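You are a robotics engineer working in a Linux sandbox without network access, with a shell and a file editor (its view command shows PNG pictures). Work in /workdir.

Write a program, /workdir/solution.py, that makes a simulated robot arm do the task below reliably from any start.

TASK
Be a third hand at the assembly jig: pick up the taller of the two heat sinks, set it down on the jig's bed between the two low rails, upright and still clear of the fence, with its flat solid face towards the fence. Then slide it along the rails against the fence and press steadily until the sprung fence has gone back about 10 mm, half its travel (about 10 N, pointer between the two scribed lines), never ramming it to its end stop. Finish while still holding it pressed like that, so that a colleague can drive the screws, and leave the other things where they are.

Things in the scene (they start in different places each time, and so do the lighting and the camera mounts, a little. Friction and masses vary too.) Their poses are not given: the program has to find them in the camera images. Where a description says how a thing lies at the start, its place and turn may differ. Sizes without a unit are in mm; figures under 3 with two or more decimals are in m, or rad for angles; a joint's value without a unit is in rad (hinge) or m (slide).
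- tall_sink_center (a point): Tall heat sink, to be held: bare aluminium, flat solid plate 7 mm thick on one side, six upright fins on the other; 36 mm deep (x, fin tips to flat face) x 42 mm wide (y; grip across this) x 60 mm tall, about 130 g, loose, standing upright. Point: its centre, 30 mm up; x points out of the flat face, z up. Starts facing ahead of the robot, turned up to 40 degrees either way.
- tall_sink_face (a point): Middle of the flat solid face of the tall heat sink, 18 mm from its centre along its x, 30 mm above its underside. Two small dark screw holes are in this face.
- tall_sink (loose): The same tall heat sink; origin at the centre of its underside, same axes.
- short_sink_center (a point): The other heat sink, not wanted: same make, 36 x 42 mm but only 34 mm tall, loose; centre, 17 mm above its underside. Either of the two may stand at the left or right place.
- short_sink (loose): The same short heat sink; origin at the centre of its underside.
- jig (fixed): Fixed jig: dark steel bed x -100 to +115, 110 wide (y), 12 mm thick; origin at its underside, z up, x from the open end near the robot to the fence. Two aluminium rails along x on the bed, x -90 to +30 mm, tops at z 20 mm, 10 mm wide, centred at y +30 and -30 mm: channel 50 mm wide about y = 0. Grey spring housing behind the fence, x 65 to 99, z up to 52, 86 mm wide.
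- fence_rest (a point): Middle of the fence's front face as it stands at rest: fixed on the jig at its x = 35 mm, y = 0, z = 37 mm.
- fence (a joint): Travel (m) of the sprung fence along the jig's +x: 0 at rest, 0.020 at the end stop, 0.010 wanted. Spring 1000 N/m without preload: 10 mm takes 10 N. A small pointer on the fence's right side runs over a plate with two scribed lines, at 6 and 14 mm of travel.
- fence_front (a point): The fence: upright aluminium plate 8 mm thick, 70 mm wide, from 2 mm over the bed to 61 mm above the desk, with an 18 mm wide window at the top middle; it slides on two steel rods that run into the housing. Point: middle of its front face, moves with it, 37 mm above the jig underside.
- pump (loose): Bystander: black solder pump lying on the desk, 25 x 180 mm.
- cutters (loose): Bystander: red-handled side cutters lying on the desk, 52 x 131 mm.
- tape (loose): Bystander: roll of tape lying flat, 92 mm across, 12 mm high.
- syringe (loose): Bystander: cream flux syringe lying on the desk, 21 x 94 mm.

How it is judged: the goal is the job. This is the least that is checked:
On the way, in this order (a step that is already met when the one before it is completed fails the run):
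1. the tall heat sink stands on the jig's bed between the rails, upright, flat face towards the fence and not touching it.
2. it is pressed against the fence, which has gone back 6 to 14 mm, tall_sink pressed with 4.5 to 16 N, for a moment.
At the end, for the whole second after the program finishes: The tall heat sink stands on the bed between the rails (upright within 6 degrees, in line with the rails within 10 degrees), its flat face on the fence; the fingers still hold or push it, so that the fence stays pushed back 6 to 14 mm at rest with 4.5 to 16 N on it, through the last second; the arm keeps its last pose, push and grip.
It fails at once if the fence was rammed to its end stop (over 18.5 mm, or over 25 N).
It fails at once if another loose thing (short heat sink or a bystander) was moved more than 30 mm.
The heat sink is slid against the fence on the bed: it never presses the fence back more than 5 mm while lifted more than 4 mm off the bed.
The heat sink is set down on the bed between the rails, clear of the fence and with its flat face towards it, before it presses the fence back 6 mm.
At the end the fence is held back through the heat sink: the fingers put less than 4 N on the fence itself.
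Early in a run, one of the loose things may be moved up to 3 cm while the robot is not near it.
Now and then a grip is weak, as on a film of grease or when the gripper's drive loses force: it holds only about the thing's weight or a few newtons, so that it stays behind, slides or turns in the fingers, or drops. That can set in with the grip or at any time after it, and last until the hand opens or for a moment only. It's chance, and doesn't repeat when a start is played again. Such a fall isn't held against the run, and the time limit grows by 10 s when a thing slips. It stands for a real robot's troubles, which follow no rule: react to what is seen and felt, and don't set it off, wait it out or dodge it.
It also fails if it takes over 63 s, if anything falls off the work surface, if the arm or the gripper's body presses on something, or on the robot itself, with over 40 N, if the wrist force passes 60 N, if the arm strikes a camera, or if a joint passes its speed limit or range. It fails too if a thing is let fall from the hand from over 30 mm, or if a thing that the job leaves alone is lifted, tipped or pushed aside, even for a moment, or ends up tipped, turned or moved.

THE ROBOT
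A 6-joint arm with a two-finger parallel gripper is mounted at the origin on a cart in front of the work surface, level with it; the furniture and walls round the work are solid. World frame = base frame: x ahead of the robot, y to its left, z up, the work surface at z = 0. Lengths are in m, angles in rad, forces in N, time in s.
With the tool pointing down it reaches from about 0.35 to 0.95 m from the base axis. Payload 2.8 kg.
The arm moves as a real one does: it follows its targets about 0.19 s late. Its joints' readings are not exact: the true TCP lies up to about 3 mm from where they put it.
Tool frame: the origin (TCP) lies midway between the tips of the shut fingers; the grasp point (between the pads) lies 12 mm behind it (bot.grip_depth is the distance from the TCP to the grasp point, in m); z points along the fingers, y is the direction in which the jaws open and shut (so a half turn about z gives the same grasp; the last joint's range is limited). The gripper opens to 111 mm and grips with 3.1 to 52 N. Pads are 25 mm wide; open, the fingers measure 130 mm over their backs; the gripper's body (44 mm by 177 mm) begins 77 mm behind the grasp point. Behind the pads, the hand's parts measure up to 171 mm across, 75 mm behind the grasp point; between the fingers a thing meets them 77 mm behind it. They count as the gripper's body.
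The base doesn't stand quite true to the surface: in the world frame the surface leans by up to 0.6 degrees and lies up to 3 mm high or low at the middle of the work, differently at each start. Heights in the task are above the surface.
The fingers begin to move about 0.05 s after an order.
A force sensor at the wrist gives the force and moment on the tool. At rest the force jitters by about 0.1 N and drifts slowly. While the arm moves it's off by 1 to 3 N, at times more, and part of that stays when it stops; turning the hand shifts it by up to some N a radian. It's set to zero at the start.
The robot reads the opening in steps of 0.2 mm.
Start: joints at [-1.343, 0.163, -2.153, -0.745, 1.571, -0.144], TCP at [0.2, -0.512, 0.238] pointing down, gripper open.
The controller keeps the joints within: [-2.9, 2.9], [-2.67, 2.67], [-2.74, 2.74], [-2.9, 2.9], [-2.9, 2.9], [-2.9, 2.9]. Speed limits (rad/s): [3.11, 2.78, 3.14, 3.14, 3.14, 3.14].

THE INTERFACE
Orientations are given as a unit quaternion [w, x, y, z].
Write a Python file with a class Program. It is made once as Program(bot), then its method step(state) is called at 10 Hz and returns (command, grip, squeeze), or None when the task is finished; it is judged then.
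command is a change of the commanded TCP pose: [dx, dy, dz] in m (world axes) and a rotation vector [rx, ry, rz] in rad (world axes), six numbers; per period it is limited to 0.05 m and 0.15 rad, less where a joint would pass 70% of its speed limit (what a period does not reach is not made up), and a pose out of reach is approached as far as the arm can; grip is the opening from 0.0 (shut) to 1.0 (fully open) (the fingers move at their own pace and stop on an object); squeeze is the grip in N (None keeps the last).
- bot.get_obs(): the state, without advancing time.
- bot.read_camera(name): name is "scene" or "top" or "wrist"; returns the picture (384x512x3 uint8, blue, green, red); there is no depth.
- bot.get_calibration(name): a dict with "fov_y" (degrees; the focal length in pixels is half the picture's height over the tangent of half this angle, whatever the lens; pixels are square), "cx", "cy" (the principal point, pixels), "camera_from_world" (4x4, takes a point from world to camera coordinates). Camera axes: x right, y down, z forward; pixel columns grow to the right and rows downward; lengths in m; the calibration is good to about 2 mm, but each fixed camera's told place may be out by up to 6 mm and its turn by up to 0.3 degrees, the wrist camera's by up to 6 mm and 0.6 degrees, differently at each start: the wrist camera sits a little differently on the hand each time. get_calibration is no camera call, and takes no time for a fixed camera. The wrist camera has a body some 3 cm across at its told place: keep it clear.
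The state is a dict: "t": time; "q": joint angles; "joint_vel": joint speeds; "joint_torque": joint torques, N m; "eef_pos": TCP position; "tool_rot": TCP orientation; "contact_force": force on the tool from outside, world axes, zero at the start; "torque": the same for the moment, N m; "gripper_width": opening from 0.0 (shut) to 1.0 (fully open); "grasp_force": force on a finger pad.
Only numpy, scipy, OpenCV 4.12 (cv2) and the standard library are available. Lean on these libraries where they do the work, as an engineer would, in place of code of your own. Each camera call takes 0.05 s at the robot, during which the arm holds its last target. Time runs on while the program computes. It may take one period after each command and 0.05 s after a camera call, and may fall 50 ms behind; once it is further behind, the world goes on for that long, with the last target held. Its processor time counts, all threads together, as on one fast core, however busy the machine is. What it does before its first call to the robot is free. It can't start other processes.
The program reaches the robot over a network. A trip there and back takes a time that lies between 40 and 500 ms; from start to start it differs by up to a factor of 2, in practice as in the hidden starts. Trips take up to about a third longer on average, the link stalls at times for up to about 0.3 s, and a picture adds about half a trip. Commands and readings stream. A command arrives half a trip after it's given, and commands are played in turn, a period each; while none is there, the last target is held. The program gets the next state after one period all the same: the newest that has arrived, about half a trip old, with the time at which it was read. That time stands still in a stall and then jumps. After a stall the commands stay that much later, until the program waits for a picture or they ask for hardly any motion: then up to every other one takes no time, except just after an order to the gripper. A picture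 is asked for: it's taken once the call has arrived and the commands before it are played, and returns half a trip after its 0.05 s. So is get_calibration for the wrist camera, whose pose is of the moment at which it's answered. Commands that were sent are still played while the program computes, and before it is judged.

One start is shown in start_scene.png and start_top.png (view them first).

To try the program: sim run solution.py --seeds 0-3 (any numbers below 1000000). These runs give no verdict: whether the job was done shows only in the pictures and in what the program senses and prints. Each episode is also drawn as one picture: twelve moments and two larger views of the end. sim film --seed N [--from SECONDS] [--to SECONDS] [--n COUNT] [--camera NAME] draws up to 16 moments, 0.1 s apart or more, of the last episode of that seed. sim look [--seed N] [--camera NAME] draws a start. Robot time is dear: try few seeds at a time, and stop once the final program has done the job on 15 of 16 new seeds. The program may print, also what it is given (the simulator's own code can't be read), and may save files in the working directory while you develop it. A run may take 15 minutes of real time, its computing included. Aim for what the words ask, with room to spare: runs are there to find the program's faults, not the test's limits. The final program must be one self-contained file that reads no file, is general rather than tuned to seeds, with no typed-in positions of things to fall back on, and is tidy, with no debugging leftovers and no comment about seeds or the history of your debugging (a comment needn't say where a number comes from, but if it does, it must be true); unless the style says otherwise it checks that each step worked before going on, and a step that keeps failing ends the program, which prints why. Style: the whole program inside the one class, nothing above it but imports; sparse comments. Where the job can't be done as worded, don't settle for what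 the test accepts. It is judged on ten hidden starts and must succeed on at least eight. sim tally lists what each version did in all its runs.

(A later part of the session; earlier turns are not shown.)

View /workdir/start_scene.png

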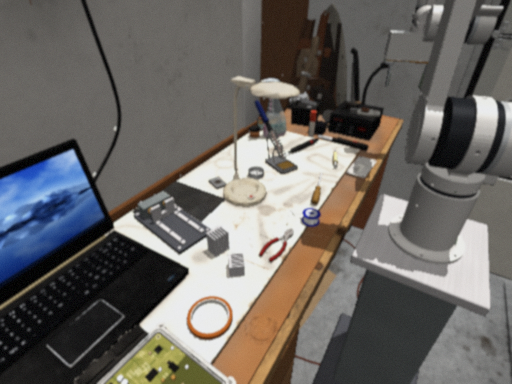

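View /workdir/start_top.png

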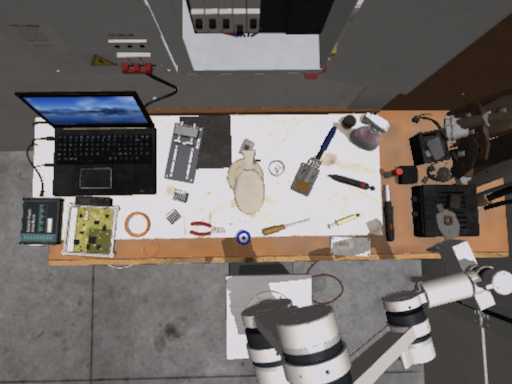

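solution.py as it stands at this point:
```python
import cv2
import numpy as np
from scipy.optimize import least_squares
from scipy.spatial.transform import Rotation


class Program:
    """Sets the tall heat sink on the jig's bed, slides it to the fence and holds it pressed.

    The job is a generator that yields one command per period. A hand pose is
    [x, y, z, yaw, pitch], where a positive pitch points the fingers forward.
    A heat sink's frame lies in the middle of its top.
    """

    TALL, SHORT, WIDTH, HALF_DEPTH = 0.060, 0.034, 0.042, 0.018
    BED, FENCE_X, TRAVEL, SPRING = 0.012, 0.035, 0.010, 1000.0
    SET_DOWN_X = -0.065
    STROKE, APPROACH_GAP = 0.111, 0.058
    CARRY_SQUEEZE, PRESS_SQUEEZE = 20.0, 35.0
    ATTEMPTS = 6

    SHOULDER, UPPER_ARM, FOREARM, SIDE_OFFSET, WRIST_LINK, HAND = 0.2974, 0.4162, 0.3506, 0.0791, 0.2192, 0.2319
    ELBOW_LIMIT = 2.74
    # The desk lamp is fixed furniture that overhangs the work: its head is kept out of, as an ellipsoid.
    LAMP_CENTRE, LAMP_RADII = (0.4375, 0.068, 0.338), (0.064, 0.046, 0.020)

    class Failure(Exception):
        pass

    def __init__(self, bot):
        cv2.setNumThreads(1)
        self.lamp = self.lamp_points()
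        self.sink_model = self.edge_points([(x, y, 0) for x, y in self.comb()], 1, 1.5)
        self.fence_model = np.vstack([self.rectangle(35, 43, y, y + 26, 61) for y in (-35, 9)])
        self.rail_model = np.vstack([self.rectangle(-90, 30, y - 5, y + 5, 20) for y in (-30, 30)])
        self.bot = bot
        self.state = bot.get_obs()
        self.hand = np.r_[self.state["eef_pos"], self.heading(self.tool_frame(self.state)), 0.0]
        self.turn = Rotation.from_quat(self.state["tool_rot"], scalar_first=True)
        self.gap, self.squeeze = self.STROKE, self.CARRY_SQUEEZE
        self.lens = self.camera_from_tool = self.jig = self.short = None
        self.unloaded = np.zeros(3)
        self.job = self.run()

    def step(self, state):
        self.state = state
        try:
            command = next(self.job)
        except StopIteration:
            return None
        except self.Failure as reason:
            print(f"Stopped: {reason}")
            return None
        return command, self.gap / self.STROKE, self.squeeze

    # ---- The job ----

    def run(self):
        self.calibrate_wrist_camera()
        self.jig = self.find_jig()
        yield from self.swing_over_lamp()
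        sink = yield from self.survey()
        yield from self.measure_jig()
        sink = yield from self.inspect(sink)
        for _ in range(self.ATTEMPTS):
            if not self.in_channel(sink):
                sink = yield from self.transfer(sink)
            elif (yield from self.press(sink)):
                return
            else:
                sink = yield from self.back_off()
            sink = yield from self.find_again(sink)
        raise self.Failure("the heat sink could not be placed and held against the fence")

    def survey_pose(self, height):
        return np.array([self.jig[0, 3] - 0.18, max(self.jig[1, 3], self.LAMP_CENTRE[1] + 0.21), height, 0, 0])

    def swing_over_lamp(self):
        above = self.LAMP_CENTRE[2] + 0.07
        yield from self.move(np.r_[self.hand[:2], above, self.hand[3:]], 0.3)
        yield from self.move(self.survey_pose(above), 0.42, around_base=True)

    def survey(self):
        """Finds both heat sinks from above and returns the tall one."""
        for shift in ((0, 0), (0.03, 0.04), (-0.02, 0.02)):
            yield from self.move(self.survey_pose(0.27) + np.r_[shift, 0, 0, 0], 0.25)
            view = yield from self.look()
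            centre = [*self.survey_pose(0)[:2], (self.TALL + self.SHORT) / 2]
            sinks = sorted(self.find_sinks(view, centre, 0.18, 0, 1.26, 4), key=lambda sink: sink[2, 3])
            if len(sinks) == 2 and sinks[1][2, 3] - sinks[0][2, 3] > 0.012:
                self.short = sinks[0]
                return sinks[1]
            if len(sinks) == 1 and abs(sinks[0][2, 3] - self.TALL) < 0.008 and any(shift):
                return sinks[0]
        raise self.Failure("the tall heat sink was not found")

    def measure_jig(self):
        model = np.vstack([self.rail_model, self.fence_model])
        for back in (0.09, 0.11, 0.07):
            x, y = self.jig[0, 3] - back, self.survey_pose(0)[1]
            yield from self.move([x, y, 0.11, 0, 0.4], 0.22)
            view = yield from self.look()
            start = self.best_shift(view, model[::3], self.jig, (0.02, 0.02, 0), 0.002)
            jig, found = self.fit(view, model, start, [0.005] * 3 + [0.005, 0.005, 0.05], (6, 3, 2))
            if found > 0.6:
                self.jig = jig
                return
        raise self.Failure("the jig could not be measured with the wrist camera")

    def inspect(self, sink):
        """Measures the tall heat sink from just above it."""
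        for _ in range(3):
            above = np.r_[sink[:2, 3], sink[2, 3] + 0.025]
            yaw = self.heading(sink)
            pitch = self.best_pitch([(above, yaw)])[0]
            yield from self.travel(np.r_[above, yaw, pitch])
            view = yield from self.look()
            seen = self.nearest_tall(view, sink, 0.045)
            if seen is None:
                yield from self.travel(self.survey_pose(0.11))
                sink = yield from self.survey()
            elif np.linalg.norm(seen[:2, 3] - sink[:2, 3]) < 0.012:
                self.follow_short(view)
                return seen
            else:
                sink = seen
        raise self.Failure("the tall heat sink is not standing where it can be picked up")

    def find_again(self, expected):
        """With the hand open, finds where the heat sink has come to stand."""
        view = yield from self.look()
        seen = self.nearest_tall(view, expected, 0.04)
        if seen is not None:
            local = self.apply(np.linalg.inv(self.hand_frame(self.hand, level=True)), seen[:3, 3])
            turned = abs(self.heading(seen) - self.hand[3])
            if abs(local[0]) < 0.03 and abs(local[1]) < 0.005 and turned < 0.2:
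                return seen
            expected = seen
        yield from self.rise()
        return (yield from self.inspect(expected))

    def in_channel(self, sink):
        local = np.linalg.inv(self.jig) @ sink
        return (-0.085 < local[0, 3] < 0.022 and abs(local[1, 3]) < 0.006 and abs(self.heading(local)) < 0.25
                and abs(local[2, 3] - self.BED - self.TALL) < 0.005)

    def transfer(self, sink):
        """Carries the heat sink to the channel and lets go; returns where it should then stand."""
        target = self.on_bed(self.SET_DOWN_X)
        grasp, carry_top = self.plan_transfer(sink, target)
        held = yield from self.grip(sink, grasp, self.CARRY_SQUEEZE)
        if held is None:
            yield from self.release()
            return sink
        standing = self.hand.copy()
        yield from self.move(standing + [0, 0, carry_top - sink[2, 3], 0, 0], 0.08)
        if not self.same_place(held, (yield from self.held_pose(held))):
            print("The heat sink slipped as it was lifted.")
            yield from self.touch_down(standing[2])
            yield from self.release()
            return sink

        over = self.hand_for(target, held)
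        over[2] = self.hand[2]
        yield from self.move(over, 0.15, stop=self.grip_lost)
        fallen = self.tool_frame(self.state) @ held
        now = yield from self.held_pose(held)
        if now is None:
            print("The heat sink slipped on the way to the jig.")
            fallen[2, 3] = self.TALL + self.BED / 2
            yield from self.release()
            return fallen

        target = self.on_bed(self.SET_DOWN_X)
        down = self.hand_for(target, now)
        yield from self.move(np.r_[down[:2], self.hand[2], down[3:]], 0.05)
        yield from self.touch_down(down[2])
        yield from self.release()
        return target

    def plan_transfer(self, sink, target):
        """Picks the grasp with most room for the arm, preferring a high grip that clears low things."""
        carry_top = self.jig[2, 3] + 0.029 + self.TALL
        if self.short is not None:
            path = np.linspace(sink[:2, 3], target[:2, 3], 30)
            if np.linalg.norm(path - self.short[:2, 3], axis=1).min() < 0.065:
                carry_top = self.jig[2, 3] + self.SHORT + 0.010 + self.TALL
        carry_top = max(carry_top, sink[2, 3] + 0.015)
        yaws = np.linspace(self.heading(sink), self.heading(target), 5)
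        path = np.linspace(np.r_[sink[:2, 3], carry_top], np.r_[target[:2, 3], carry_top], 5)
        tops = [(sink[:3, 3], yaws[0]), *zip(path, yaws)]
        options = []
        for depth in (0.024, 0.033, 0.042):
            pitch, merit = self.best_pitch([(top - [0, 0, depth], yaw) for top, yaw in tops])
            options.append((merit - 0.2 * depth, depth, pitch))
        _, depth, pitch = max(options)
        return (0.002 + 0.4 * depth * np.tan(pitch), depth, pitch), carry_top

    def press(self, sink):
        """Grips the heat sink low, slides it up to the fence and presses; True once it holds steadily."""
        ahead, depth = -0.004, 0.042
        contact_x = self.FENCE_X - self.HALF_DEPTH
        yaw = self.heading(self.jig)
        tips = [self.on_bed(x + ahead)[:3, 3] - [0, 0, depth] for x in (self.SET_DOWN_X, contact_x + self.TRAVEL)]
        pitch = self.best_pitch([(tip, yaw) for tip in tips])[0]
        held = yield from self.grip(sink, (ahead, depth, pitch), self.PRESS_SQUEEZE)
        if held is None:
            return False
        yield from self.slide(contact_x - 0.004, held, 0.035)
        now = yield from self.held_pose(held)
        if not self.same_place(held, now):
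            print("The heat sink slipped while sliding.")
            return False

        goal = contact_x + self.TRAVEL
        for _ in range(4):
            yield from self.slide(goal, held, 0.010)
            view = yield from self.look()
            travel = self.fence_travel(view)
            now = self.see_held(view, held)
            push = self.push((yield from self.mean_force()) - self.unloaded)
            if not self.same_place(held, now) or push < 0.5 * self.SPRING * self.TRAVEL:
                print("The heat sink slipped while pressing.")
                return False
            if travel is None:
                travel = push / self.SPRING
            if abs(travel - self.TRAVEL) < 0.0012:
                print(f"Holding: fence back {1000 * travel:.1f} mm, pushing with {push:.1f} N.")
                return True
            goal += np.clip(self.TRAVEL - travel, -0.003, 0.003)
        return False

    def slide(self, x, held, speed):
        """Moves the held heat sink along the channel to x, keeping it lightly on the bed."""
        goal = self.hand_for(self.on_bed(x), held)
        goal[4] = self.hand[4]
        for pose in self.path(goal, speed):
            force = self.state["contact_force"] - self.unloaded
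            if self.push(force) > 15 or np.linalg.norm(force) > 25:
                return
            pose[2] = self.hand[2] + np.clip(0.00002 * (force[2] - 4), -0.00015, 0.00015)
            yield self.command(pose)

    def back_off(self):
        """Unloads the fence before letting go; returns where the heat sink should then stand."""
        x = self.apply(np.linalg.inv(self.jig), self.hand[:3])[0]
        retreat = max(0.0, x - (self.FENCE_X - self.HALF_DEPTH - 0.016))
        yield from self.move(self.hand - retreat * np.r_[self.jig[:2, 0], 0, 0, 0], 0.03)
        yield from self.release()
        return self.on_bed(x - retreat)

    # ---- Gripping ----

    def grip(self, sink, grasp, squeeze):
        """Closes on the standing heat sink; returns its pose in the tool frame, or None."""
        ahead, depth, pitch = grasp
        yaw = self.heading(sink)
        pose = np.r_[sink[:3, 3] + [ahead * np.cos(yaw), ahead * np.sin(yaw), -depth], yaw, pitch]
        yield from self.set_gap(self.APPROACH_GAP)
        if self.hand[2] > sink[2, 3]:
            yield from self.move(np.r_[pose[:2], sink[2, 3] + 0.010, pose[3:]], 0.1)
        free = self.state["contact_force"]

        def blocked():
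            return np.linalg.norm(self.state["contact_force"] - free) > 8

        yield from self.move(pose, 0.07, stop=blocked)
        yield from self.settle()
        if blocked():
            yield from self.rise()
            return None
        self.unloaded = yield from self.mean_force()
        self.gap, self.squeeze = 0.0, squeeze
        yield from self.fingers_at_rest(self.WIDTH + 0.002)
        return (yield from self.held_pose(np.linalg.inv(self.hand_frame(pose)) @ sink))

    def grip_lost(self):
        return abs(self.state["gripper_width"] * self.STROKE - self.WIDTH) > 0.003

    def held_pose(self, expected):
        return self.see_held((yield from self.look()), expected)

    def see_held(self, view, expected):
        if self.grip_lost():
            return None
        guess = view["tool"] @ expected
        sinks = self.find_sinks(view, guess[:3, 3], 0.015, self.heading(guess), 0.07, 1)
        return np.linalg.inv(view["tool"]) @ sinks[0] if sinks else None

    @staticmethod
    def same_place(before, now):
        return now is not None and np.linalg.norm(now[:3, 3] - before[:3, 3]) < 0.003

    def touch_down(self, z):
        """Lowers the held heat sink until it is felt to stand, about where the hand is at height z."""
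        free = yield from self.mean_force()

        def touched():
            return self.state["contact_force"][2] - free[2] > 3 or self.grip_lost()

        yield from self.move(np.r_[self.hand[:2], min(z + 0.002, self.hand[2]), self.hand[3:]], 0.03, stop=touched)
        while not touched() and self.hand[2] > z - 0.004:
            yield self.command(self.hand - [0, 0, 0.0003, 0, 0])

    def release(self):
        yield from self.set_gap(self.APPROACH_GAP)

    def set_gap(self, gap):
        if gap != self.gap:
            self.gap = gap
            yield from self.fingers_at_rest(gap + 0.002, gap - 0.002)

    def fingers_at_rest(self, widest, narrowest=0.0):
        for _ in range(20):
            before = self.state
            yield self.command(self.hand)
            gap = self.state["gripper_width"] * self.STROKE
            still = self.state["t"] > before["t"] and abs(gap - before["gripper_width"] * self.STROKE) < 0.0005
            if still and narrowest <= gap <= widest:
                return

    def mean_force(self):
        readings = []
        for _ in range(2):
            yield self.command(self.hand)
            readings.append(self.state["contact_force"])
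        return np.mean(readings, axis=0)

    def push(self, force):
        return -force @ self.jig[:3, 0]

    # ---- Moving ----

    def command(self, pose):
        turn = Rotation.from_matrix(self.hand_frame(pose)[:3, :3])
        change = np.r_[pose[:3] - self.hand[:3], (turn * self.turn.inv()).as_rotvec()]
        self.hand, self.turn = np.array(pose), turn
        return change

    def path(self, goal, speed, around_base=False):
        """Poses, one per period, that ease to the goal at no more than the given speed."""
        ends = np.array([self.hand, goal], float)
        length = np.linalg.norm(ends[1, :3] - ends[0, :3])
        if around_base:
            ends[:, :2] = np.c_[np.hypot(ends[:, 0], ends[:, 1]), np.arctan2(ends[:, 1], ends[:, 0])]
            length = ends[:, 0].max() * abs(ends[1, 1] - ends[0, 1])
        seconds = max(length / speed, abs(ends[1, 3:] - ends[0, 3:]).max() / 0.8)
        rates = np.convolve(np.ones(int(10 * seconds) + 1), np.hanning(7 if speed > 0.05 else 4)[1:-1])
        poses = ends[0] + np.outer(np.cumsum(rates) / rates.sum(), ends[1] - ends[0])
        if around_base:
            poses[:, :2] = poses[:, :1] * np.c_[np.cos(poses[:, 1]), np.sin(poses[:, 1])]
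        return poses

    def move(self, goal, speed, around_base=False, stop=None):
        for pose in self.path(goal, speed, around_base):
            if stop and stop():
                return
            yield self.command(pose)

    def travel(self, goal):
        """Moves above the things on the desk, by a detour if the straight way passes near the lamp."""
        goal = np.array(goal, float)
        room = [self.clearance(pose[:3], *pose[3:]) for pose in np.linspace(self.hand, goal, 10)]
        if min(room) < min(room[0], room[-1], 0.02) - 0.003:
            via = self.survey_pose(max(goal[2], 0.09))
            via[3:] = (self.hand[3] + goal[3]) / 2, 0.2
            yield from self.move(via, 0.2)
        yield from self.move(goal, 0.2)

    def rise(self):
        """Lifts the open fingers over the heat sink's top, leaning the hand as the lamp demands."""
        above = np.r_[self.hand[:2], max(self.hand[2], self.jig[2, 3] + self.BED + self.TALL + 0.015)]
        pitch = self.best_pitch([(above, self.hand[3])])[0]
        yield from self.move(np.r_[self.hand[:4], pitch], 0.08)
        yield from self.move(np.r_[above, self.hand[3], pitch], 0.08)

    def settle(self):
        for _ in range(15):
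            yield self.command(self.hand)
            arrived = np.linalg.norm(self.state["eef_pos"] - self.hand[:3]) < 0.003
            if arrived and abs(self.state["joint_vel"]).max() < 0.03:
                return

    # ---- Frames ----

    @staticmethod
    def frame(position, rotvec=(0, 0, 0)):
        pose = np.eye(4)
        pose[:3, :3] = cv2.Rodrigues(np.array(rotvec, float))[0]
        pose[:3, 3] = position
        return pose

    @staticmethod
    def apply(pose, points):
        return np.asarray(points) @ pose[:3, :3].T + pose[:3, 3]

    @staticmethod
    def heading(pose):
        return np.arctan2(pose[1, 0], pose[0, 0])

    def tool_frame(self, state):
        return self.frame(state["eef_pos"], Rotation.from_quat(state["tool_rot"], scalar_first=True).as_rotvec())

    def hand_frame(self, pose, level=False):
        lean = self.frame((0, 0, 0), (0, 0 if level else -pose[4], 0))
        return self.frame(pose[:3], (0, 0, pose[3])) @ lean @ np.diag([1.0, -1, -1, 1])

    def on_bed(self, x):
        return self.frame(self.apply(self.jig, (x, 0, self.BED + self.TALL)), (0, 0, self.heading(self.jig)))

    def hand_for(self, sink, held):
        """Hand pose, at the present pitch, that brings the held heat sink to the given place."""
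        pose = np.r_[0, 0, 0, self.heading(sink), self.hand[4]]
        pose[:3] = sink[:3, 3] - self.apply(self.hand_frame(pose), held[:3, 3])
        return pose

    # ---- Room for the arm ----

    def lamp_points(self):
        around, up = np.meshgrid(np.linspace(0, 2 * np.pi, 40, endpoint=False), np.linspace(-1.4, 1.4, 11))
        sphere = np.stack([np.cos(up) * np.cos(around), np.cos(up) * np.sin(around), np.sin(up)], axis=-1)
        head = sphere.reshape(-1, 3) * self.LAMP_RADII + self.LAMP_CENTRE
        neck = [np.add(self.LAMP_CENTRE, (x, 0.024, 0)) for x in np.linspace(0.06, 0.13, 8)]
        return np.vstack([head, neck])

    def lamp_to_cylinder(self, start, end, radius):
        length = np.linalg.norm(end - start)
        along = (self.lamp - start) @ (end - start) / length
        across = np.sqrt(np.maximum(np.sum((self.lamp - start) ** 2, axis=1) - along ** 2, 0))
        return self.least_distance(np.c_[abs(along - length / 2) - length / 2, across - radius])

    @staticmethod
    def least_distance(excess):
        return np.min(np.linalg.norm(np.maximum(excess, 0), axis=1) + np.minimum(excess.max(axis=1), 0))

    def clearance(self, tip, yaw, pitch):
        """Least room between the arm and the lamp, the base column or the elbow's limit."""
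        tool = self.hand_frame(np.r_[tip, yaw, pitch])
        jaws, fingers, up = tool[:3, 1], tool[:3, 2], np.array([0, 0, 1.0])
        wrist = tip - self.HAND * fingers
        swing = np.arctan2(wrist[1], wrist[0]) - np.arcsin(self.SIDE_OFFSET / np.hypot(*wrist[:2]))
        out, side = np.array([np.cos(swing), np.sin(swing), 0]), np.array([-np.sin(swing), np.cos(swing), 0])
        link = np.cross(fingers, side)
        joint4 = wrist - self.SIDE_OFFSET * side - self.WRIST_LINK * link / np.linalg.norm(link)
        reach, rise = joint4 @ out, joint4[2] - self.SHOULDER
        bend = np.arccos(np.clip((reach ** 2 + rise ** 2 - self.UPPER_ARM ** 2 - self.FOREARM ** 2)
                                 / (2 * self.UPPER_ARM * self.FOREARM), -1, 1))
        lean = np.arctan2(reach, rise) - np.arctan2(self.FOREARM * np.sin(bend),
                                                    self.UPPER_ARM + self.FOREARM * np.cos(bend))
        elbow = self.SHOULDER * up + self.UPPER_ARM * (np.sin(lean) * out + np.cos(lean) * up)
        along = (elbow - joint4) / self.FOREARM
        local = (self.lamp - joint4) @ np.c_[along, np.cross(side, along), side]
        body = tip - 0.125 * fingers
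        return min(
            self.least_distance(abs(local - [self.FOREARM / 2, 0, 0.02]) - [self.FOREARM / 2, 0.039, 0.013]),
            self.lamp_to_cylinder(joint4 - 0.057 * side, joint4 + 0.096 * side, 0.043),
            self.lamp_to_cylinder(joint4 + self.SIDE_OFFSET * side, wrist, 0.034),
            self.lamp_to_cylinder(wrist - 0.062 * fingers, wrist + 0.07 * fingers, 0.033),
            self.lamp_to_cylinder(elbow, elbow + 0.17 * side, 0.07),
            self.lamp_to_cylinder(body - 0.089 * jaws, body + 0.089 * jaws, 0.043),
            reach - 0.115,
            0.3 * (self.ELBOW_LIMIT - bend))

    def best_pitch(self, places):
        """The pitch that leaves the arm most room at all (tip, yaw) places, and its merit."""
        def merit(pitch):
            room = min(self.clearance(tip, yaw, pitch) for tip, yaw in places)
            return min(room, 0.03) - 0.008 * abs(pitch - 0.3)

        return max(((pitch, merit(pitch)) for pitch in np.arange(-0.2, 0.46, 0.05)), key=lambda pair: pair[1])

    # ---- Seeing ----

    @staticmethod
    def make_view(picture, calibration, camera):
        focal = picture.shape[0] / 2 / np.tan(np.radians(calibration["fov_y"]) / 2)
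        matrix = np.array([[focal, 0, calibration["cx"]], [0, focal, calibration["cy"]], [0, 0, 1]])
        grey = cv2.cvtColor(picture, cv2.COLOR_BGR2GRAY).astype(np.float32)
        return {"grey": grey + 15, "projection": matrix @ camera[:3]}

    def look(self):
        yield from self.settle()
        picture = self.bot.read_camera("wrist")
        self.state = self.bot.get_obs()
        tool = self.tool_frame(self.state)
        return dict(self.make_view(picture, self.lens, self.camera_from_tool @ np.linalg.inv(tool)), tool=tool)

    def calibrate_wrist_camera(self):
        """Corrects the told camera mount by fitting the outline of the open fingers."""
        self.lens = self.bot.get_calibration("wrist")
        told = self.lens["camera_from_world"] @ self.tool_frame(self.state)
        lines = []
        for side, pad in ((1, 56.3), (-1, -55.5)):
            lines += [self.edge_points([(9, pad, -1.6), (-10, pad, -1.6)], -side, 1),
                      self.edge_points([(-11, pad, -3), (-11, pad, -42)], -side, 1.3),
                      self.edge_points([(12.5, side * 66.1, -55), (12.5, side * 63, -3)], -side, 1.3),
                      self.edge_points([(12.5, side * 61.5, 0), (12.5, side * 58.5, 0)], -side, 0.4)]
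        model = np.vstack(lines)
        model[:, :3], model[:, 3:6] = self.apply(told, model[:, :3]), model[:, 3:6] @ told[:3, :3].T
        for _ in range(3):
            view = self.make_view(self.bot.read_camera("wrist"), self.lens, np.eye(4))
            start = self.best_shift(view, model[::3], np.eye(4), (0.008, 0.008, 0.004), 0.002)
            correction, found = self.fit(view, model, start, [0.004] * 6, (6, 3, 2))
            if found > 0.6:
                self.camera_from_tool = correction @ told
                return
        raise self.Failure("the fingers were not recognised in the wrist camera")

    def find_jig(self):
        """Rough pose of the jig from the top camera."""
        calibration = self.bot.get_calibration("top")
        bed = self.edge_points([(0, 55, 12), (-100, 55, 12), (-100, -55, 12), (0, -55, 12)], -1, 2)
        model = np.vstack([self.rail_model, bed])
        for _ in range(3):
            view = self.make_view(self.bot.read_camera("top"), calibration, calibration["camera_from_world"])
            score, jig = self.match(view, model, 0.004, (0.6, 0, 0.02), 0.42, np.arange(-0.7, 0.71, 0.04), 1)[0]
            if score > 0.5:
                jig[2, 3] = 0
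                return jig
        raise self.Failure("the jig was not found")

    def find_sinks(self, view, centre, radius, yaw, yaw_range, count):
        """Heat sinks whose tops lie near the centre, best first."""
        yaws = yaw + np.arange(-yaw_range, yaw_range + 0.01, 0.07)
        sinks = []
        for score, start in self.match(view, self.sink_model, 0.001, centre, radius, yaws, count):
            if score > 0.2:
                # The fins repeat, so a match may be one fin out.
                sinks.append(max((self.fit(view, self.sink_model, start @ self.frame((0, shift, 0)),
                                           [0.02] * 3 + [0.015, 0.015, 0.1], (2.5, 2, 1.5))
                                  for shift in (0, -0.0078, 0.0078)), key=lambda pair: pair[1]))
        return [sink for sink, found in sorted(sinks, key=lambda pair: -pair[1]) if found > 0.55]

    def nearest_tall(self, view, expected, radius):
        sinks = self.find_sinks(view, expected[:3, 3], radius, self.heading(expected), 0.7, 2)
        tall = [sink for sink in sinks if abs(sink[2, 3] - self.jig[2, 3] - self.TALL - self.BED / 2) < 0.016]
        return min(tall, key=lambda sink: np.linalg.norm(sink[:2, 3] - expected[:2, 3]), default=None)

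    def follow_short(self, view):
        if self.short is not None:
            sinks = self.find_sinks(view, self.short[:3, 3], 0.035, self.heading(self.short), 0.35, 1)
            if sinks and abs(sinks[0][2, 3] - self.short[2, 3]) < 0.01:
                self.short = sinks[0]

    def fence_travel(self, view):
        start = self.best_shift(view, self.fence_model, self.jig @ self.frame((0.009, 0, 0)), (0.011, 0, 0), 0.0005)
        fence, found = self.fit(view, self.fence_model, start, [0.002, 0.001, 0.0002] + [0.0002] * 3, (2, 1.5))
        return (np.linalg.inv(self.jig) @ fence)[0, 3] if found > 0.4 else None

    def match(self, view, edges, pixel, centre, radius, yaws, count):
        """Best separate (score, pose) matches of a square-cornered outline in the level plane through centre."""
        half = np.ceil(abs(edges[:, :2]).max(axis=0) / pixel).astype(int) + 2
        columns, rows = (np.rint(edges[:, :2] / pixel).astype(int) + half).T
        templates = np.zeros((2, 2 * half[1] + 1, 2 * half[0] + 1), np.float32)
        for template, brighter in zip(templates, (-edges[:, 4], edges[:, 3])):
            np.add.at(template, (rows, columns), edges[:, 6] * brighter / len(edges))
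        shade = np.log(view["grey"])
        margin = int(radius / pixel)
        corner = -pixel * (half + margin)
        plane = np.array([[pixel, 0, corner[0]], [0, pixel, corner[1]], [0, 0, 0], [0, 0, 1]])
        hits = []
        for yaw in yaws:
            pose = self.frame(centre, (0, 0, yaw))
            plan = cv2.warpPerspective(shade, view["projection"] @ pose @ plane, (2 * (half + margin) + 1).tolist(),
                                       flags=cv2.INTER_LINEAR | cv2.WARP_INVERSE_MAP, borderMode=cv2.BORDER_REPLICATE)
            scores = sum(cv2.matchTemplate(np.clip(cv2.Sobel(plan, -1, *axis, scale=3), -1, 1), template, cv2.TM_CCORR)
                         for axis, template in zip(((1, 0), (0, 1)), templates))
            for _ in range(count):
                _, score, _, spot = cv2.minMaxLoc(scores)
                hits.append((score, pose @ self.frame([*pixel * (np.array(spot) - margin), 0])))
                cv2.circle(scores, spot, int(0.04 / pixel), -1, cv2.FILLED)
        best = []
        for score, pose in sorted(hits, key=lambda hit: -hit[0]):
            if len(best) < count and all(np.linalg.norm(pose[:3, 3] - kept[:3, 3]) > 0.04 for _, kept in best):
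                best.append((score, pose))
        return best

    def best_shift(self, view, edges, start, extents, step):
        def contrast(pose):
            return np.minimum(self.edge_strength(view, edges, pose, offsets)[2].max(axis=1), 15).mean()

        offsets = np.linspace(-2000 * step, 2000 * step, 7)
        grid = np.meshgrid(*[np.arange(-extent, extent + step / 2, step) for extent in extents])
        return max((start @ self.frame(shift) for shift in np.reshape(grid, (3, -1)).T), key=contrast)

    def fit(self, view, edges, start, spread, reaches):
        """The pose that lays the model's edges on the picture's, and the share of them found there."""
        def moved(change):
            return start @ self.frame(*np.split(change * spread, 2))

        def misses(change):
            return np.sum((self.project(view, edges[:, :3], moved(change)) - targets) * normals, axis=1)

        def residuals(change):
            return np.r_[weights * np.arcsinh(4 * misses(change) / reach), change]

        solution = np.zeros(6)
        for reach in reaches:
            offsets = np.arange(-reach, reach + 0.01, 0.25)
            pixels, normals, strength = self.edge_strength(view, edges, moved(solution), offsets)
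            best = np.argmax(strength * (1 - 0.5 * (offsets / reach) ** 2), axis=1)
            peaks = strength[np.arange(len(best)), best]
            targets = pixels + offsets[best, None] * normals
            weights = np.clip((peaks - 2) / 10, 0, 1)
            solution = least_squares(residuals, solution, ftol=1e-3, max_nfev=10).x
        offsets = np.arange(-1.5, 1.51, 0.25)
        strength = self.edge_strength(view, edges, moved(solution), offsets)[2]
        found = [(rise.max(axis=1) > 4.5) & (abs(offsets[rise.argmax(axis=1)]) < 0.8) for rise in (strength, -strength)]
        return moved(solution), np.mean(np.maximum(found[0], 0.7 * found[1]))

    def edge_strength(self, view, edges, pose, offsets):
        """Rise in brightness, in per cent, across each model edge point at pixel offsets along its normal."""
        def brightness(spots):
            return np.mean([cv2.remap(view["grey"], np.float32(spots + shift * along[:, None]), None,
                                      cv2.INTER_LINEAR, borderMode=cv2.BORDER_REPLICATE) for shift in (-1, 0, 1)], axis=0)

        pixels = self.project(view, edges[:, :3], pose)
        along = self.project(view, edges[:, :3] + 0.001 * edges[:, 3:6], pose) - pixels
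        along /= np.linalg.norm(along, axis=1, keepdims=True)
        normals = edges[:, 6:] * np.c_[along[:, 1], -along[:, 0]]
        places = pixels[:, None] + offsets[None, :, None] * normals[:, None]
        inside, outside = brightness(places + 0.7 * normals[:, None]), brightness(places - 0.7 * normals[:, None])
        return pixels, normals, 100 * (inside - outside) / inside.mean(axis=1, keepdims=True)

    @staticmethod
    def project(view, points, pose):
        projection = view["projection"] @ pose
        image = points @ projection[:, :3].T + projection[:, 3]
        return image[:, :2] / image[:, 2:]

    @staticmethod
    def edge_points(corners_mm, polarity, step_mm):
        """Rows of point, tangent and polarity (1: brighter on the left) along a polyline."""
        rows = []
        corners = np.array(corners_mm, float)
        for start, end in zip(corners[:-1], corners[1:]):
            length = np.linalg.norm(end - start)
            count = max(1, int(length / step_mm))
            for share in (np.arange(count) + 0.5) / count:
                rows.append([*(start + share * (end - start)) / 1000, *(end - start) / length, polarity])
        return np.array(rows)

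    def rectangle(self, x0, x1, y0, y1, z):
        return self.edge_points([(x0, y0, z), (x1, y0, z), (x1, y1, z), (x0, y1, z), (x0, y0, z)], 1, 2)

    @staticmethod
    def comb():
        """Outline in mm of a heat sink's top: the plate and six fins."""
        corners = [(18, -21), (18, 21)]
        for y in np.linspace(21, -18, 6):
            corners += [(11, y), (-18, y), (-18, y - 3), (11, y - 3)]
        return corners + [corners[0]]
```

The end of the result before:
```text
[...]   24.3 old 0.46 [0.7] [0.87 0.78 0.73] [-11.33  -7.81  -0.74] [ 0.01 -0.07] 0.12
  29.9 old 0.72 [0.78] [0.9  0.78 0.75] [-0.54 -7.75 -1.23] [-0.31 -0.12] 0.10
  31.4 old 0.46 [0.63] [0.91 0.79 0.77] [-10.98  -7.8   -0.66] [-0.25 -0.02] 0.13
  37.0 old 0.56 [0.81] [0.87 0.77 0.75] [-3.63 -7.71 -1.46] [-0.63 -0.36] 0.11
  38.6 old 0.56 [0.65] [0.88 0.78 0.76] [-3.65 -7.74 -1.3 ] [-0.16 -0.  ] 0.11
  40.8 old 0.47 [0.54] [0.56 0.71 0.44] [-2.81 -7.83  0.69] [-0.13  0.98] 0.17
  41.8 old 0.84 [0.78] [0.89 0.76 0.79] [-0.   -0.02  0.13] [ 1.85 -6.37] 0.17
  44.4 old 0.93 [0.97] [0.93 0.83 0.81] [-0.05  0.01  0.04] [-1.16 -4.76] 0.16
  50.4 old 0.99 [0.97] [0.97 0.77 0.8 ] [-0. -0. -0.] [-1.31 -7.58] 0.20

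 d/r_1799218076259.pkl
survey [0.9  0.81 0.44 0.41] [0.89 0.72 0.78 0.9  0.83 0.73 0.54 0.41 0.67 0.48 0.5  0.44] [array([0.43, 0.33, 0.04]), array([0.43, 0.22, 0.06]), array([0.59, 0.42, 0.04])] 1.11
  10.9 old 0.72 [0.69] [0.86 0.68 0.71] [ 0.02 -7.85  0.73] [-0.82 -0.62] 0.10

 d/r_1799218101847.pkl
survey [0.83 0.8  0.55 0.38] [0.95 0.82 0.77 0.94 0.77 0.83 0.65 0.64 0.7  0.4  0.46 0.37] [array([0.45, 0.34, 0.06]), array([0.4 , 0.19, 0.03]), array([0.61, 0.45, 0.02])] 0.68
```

```bash
cd /workdir; python3 - <<'E'
s=open('solution.py').read()
def between(a,b,new):
    global s
    i=s.index(a);j=s.index(b,i);s=s[:i]+new+s[j:]
def rep(a,b):
    global s
    assert s.count(a)>=1,a
    s=s.replace(a,b)
rep('"grey": grey + 15','"grey": grey')
between("        templates = np.zeros((2,","        margin =",'''        templates = np.zeros((4, 2 * half[1] + 1, 2 * half[0] + 1), np.float32)
        brighter = edges[:, 6] * np.array([-edges[:, 4], edges[:, 3], edges[:, 4], -edges[:, 3]])
        np.add.at(templates, (brighter.argmax(axis=0), rows, columns), 1 / len(edges))
        shade = np.log(view["grey"] + 40)
''')
between("            scores = sum(","            for _ in range(count)",'''            dx, dy = cv2.Sobel(plan, -1, 1, 0, scale=3.5), cv2.Sobel(plan, -1, 0, 1, scale=3.5)
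            scores = sum(cv2.matchTemplate(np.clip(slope, -0.2, 1), template, cv2.TM_CCORR)
                         for slope, template in zip((dx, dy, -dx, -dy), templates))
''')
rep("100 * (inside - outside) / inside.mean(axis=1, keepdims=True)","100 * (inside - outside) / np.maximum(inside.mean(axis=1, keepdims=True), 100)")
rep("> 4.5)","> 5)")
between("        sinks = []\n        for score, start","    def nearest_tall",'''        matches = self.match(view, self.sink_model, 0.001, centre, radius, yaws, count)
        sinks = [self.fit_fins(view, start) for score, start in matches if score > 0.3]
        return [sink for sink, found in sorted(sinks, key=lambda pair: -pair[1]) if found > 0.58]

    def fit_sink(self, view, start):
        return self.fit(view, self.sink_model, start, [0.02] * 3 + [0.015, 0.015, 0.1], (3, 2, 1.5))

    def fit_fins(self, view, start):
        """The fins repeat, so a fit is moved a fin at a time for as long as that improves it."""
        best = self.fit_sink(view, start)
        for _ in range(3):
            other = max((self.fit_sink(view, best[0] @ self.frame((0, shift, 0))) for shift in (-0.0078, 0.0078)),
                        key=lambda pair: pair[1])
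            if other[1] <= best[1]:
                break
            best = other
        return best

''')
open('solution.py','w').write(s)
E
python3 t4.py | cut -c1-260
```

```text

 d/r_1799217791479.pkl
survey [0.84 0.82 0.48 0.38] [0.91 0.73 0.8  0.93 0.76 0.79 0.43 0.39 0.36 0.29 0.29 0.25] [array([0.36, 0.15, 0.03]), array([0.45, 0.26, 0.06])] 1.22

 d/r_1799217792202.pkl
survey [0.94 0.85 0.44 0.38] [0.95 0.8  0.77 0.95 0.77 0.77 0.55 0.44 0.56 0.52 0.4  0.68 0.46 0.61] [array([0.44, 0.18, 0.04]), array([0.41, 0.38, 0.06]), array([0.62, 0.42, 0.06])] 1.44

 d/r_1799218002666.pkl
survey [0.87 0.84 0.53 0.43] [0.79 0.64 0.66 0.93 0.74 0.83 0.49 0.46 0.45 0.34 0.29 0.32] [array([0.4 , 0.18, 0.03]), array([0.41, 0.4 , 0.06])] 1.06
  11.1 old 0.40 [0.49] [0.76 0.64 0.64] [  0.07 -15.75   1.61] [0.05 0.11] 0.12
  17.3 old 0.42 [0.5] [0.69 0.57 0.55] [  0.12 -15.76   1.77] [-0.04  0.16] 0.12
  23.6 old 0.42 [0.51] [0.74 0.61 0.6 ] [  0.14 -15.77   1.99] [ 0.16 -0.18] 0.10
  27.0 old 0.95 [0.94] [0.95 0.78 0.81] [ 0.22 -0.22 -1.05] [-1.13 -1.03] 0.12

 d/r_1799218002843.pkl
survey [0.78 0.69 0.46 0.43] [0.83 0.69 0.79 0.8  0.67 0.64 0.5  0.52 0.36 0.43 0.5  0.47 0.34 0.43] [array([0.37, 0.17, 0.03]), array([0.46, 0.34, 0.05])] 1.16
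  7.6 old 0.35 [0.55] [0.66 0.63 0.56] [ -3.43 -15.39 -10.14] [-0.21  0.09] 0.09
  17.4 old 0.71 [0.73] [0.73 0.61 0.63] [-0.04 -0.02  0.25] [-1.61 -0.83] 0.13
  18.9 old 0.68 [0.69] [0.75 0.62 0.63] [0.02 0.   0.47] [-1.64 -0.84] 0.15

 d/r_1799218002982.pkl
survey [0.95 0.85 0.53 0.37] [0.97 0.8  0.84 0.91 0.73 0.79 0.41 0.46 0.39 0.44 0.44 0.52 0.35 0.47] [array([0.38, 0.26, 0.06]), array([0.41, 0.17, 0.03])] 1.00

 d/r_1799218003372.pkl
survey [0.91 0.79 0.52 0.49] [0.9  0.75 0.8  0.81 0.67 0.69 0.5  0.51 0.46 0.47 0.5  0.68 0.6  0.5 ] [array([0.37, 0.23, 0.06]), array([0.39, 0.38, 0.03]), array([0.52, 0.42, 0.07])] 1.09
  15.5 old 0.73 [0.84] [0.9  0.77 0.76] [-0.49 -7.77 -1.09] [-0.32 -0.03] 0.09
  17.0 old 0.45 [0.74] [0.91 0.79 0.75] [-11.43  -7.76  -0.9 ] [-0.2  -0.51] 0.11
  22.8 old 0.73 [0.82] [0.89 0.77 0.75] [-0.47 -7.77 -1.12] [-0.    0.19] 0.09
  24.3 old 0.46 [0.76] [0.89 0.77 0.71] [-11.33  -7.81  -0.76] [-0.01 -0.01] 0.09
  29.9 old 0.72 [0.82] [0.9  0.77 0.75] [-0.54 -7.76 -1.24] [-0.29 -0.11] 0.08
  31.4 old 0.46 [0.72] [0.91 0.79 0.75] [-10.98  -7.8   -0.67] [-0.25  0.05] 0.09
  37.0 old 0.56 [0.86] [0.88 0.76 0.73] [-3.64 -7.71 -1.48] [-0.63 -0.3 ] 0.10
  38.6 old 0.56 [0.73] [0.88 0.76 0.74] [-3.65 -7.75 -1.28] [-0.2  -0.01] 0.11
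  40.8 old 0.47 [0.64] [0.88 0.77 0.74] [ -3.13 -15.64  -0.27] [-0.86 -0.23] 0.12
  41.8 old 0.84 [0.85] [0.9  0.78 0.75] [ 0.02 -0.03  0.18] [ 1.89 -6.43] 0.11
  44.4 old 0.93 [0.98] [0.93 0.84 0.83] [-0.05  0.    0.08] [-1.14 -4.8 ] 0.11
  50.4 old 0.99 [0.98] [0.96 0.84 0.83] [-0.01 -0.    0.01] [-1.18 -7.62] 0.11

 d/r_1799218076259.pkl
survey [0.91 0.84 0.46 0.45] [0.89 0.72 0.78 0.9  0.83 0.72 0.66 0.58 0.6  0.39 0.34 0.4  0.37 0.45 0.41 0.45] [array([0.43, 0.33, 0.03]), array([0.43, 0.22, 0.06]), array([0.59, 0.42, 0.06])] 1.19
  10.9 old 0.72 [0.71] [0.86 0.68 0.71] [ 0.02 -7.85  0.64] [-0.8  -0.56] 0.12

 d/r_1799218101847.pkl
survey [0.89 0.84 0.59 0.4 ] [0.95 0.81 0.77 0.94 0.76 0.82 0.6  0.64 0.64 0.59 0.62 0.27 0.3  0.22 0.3  0.27] [array([0.45, 0.34, 0.06]), array([0.4 , 0.19, 0.03]), array([0.61, 0.45, 0.02])] 1.58
```

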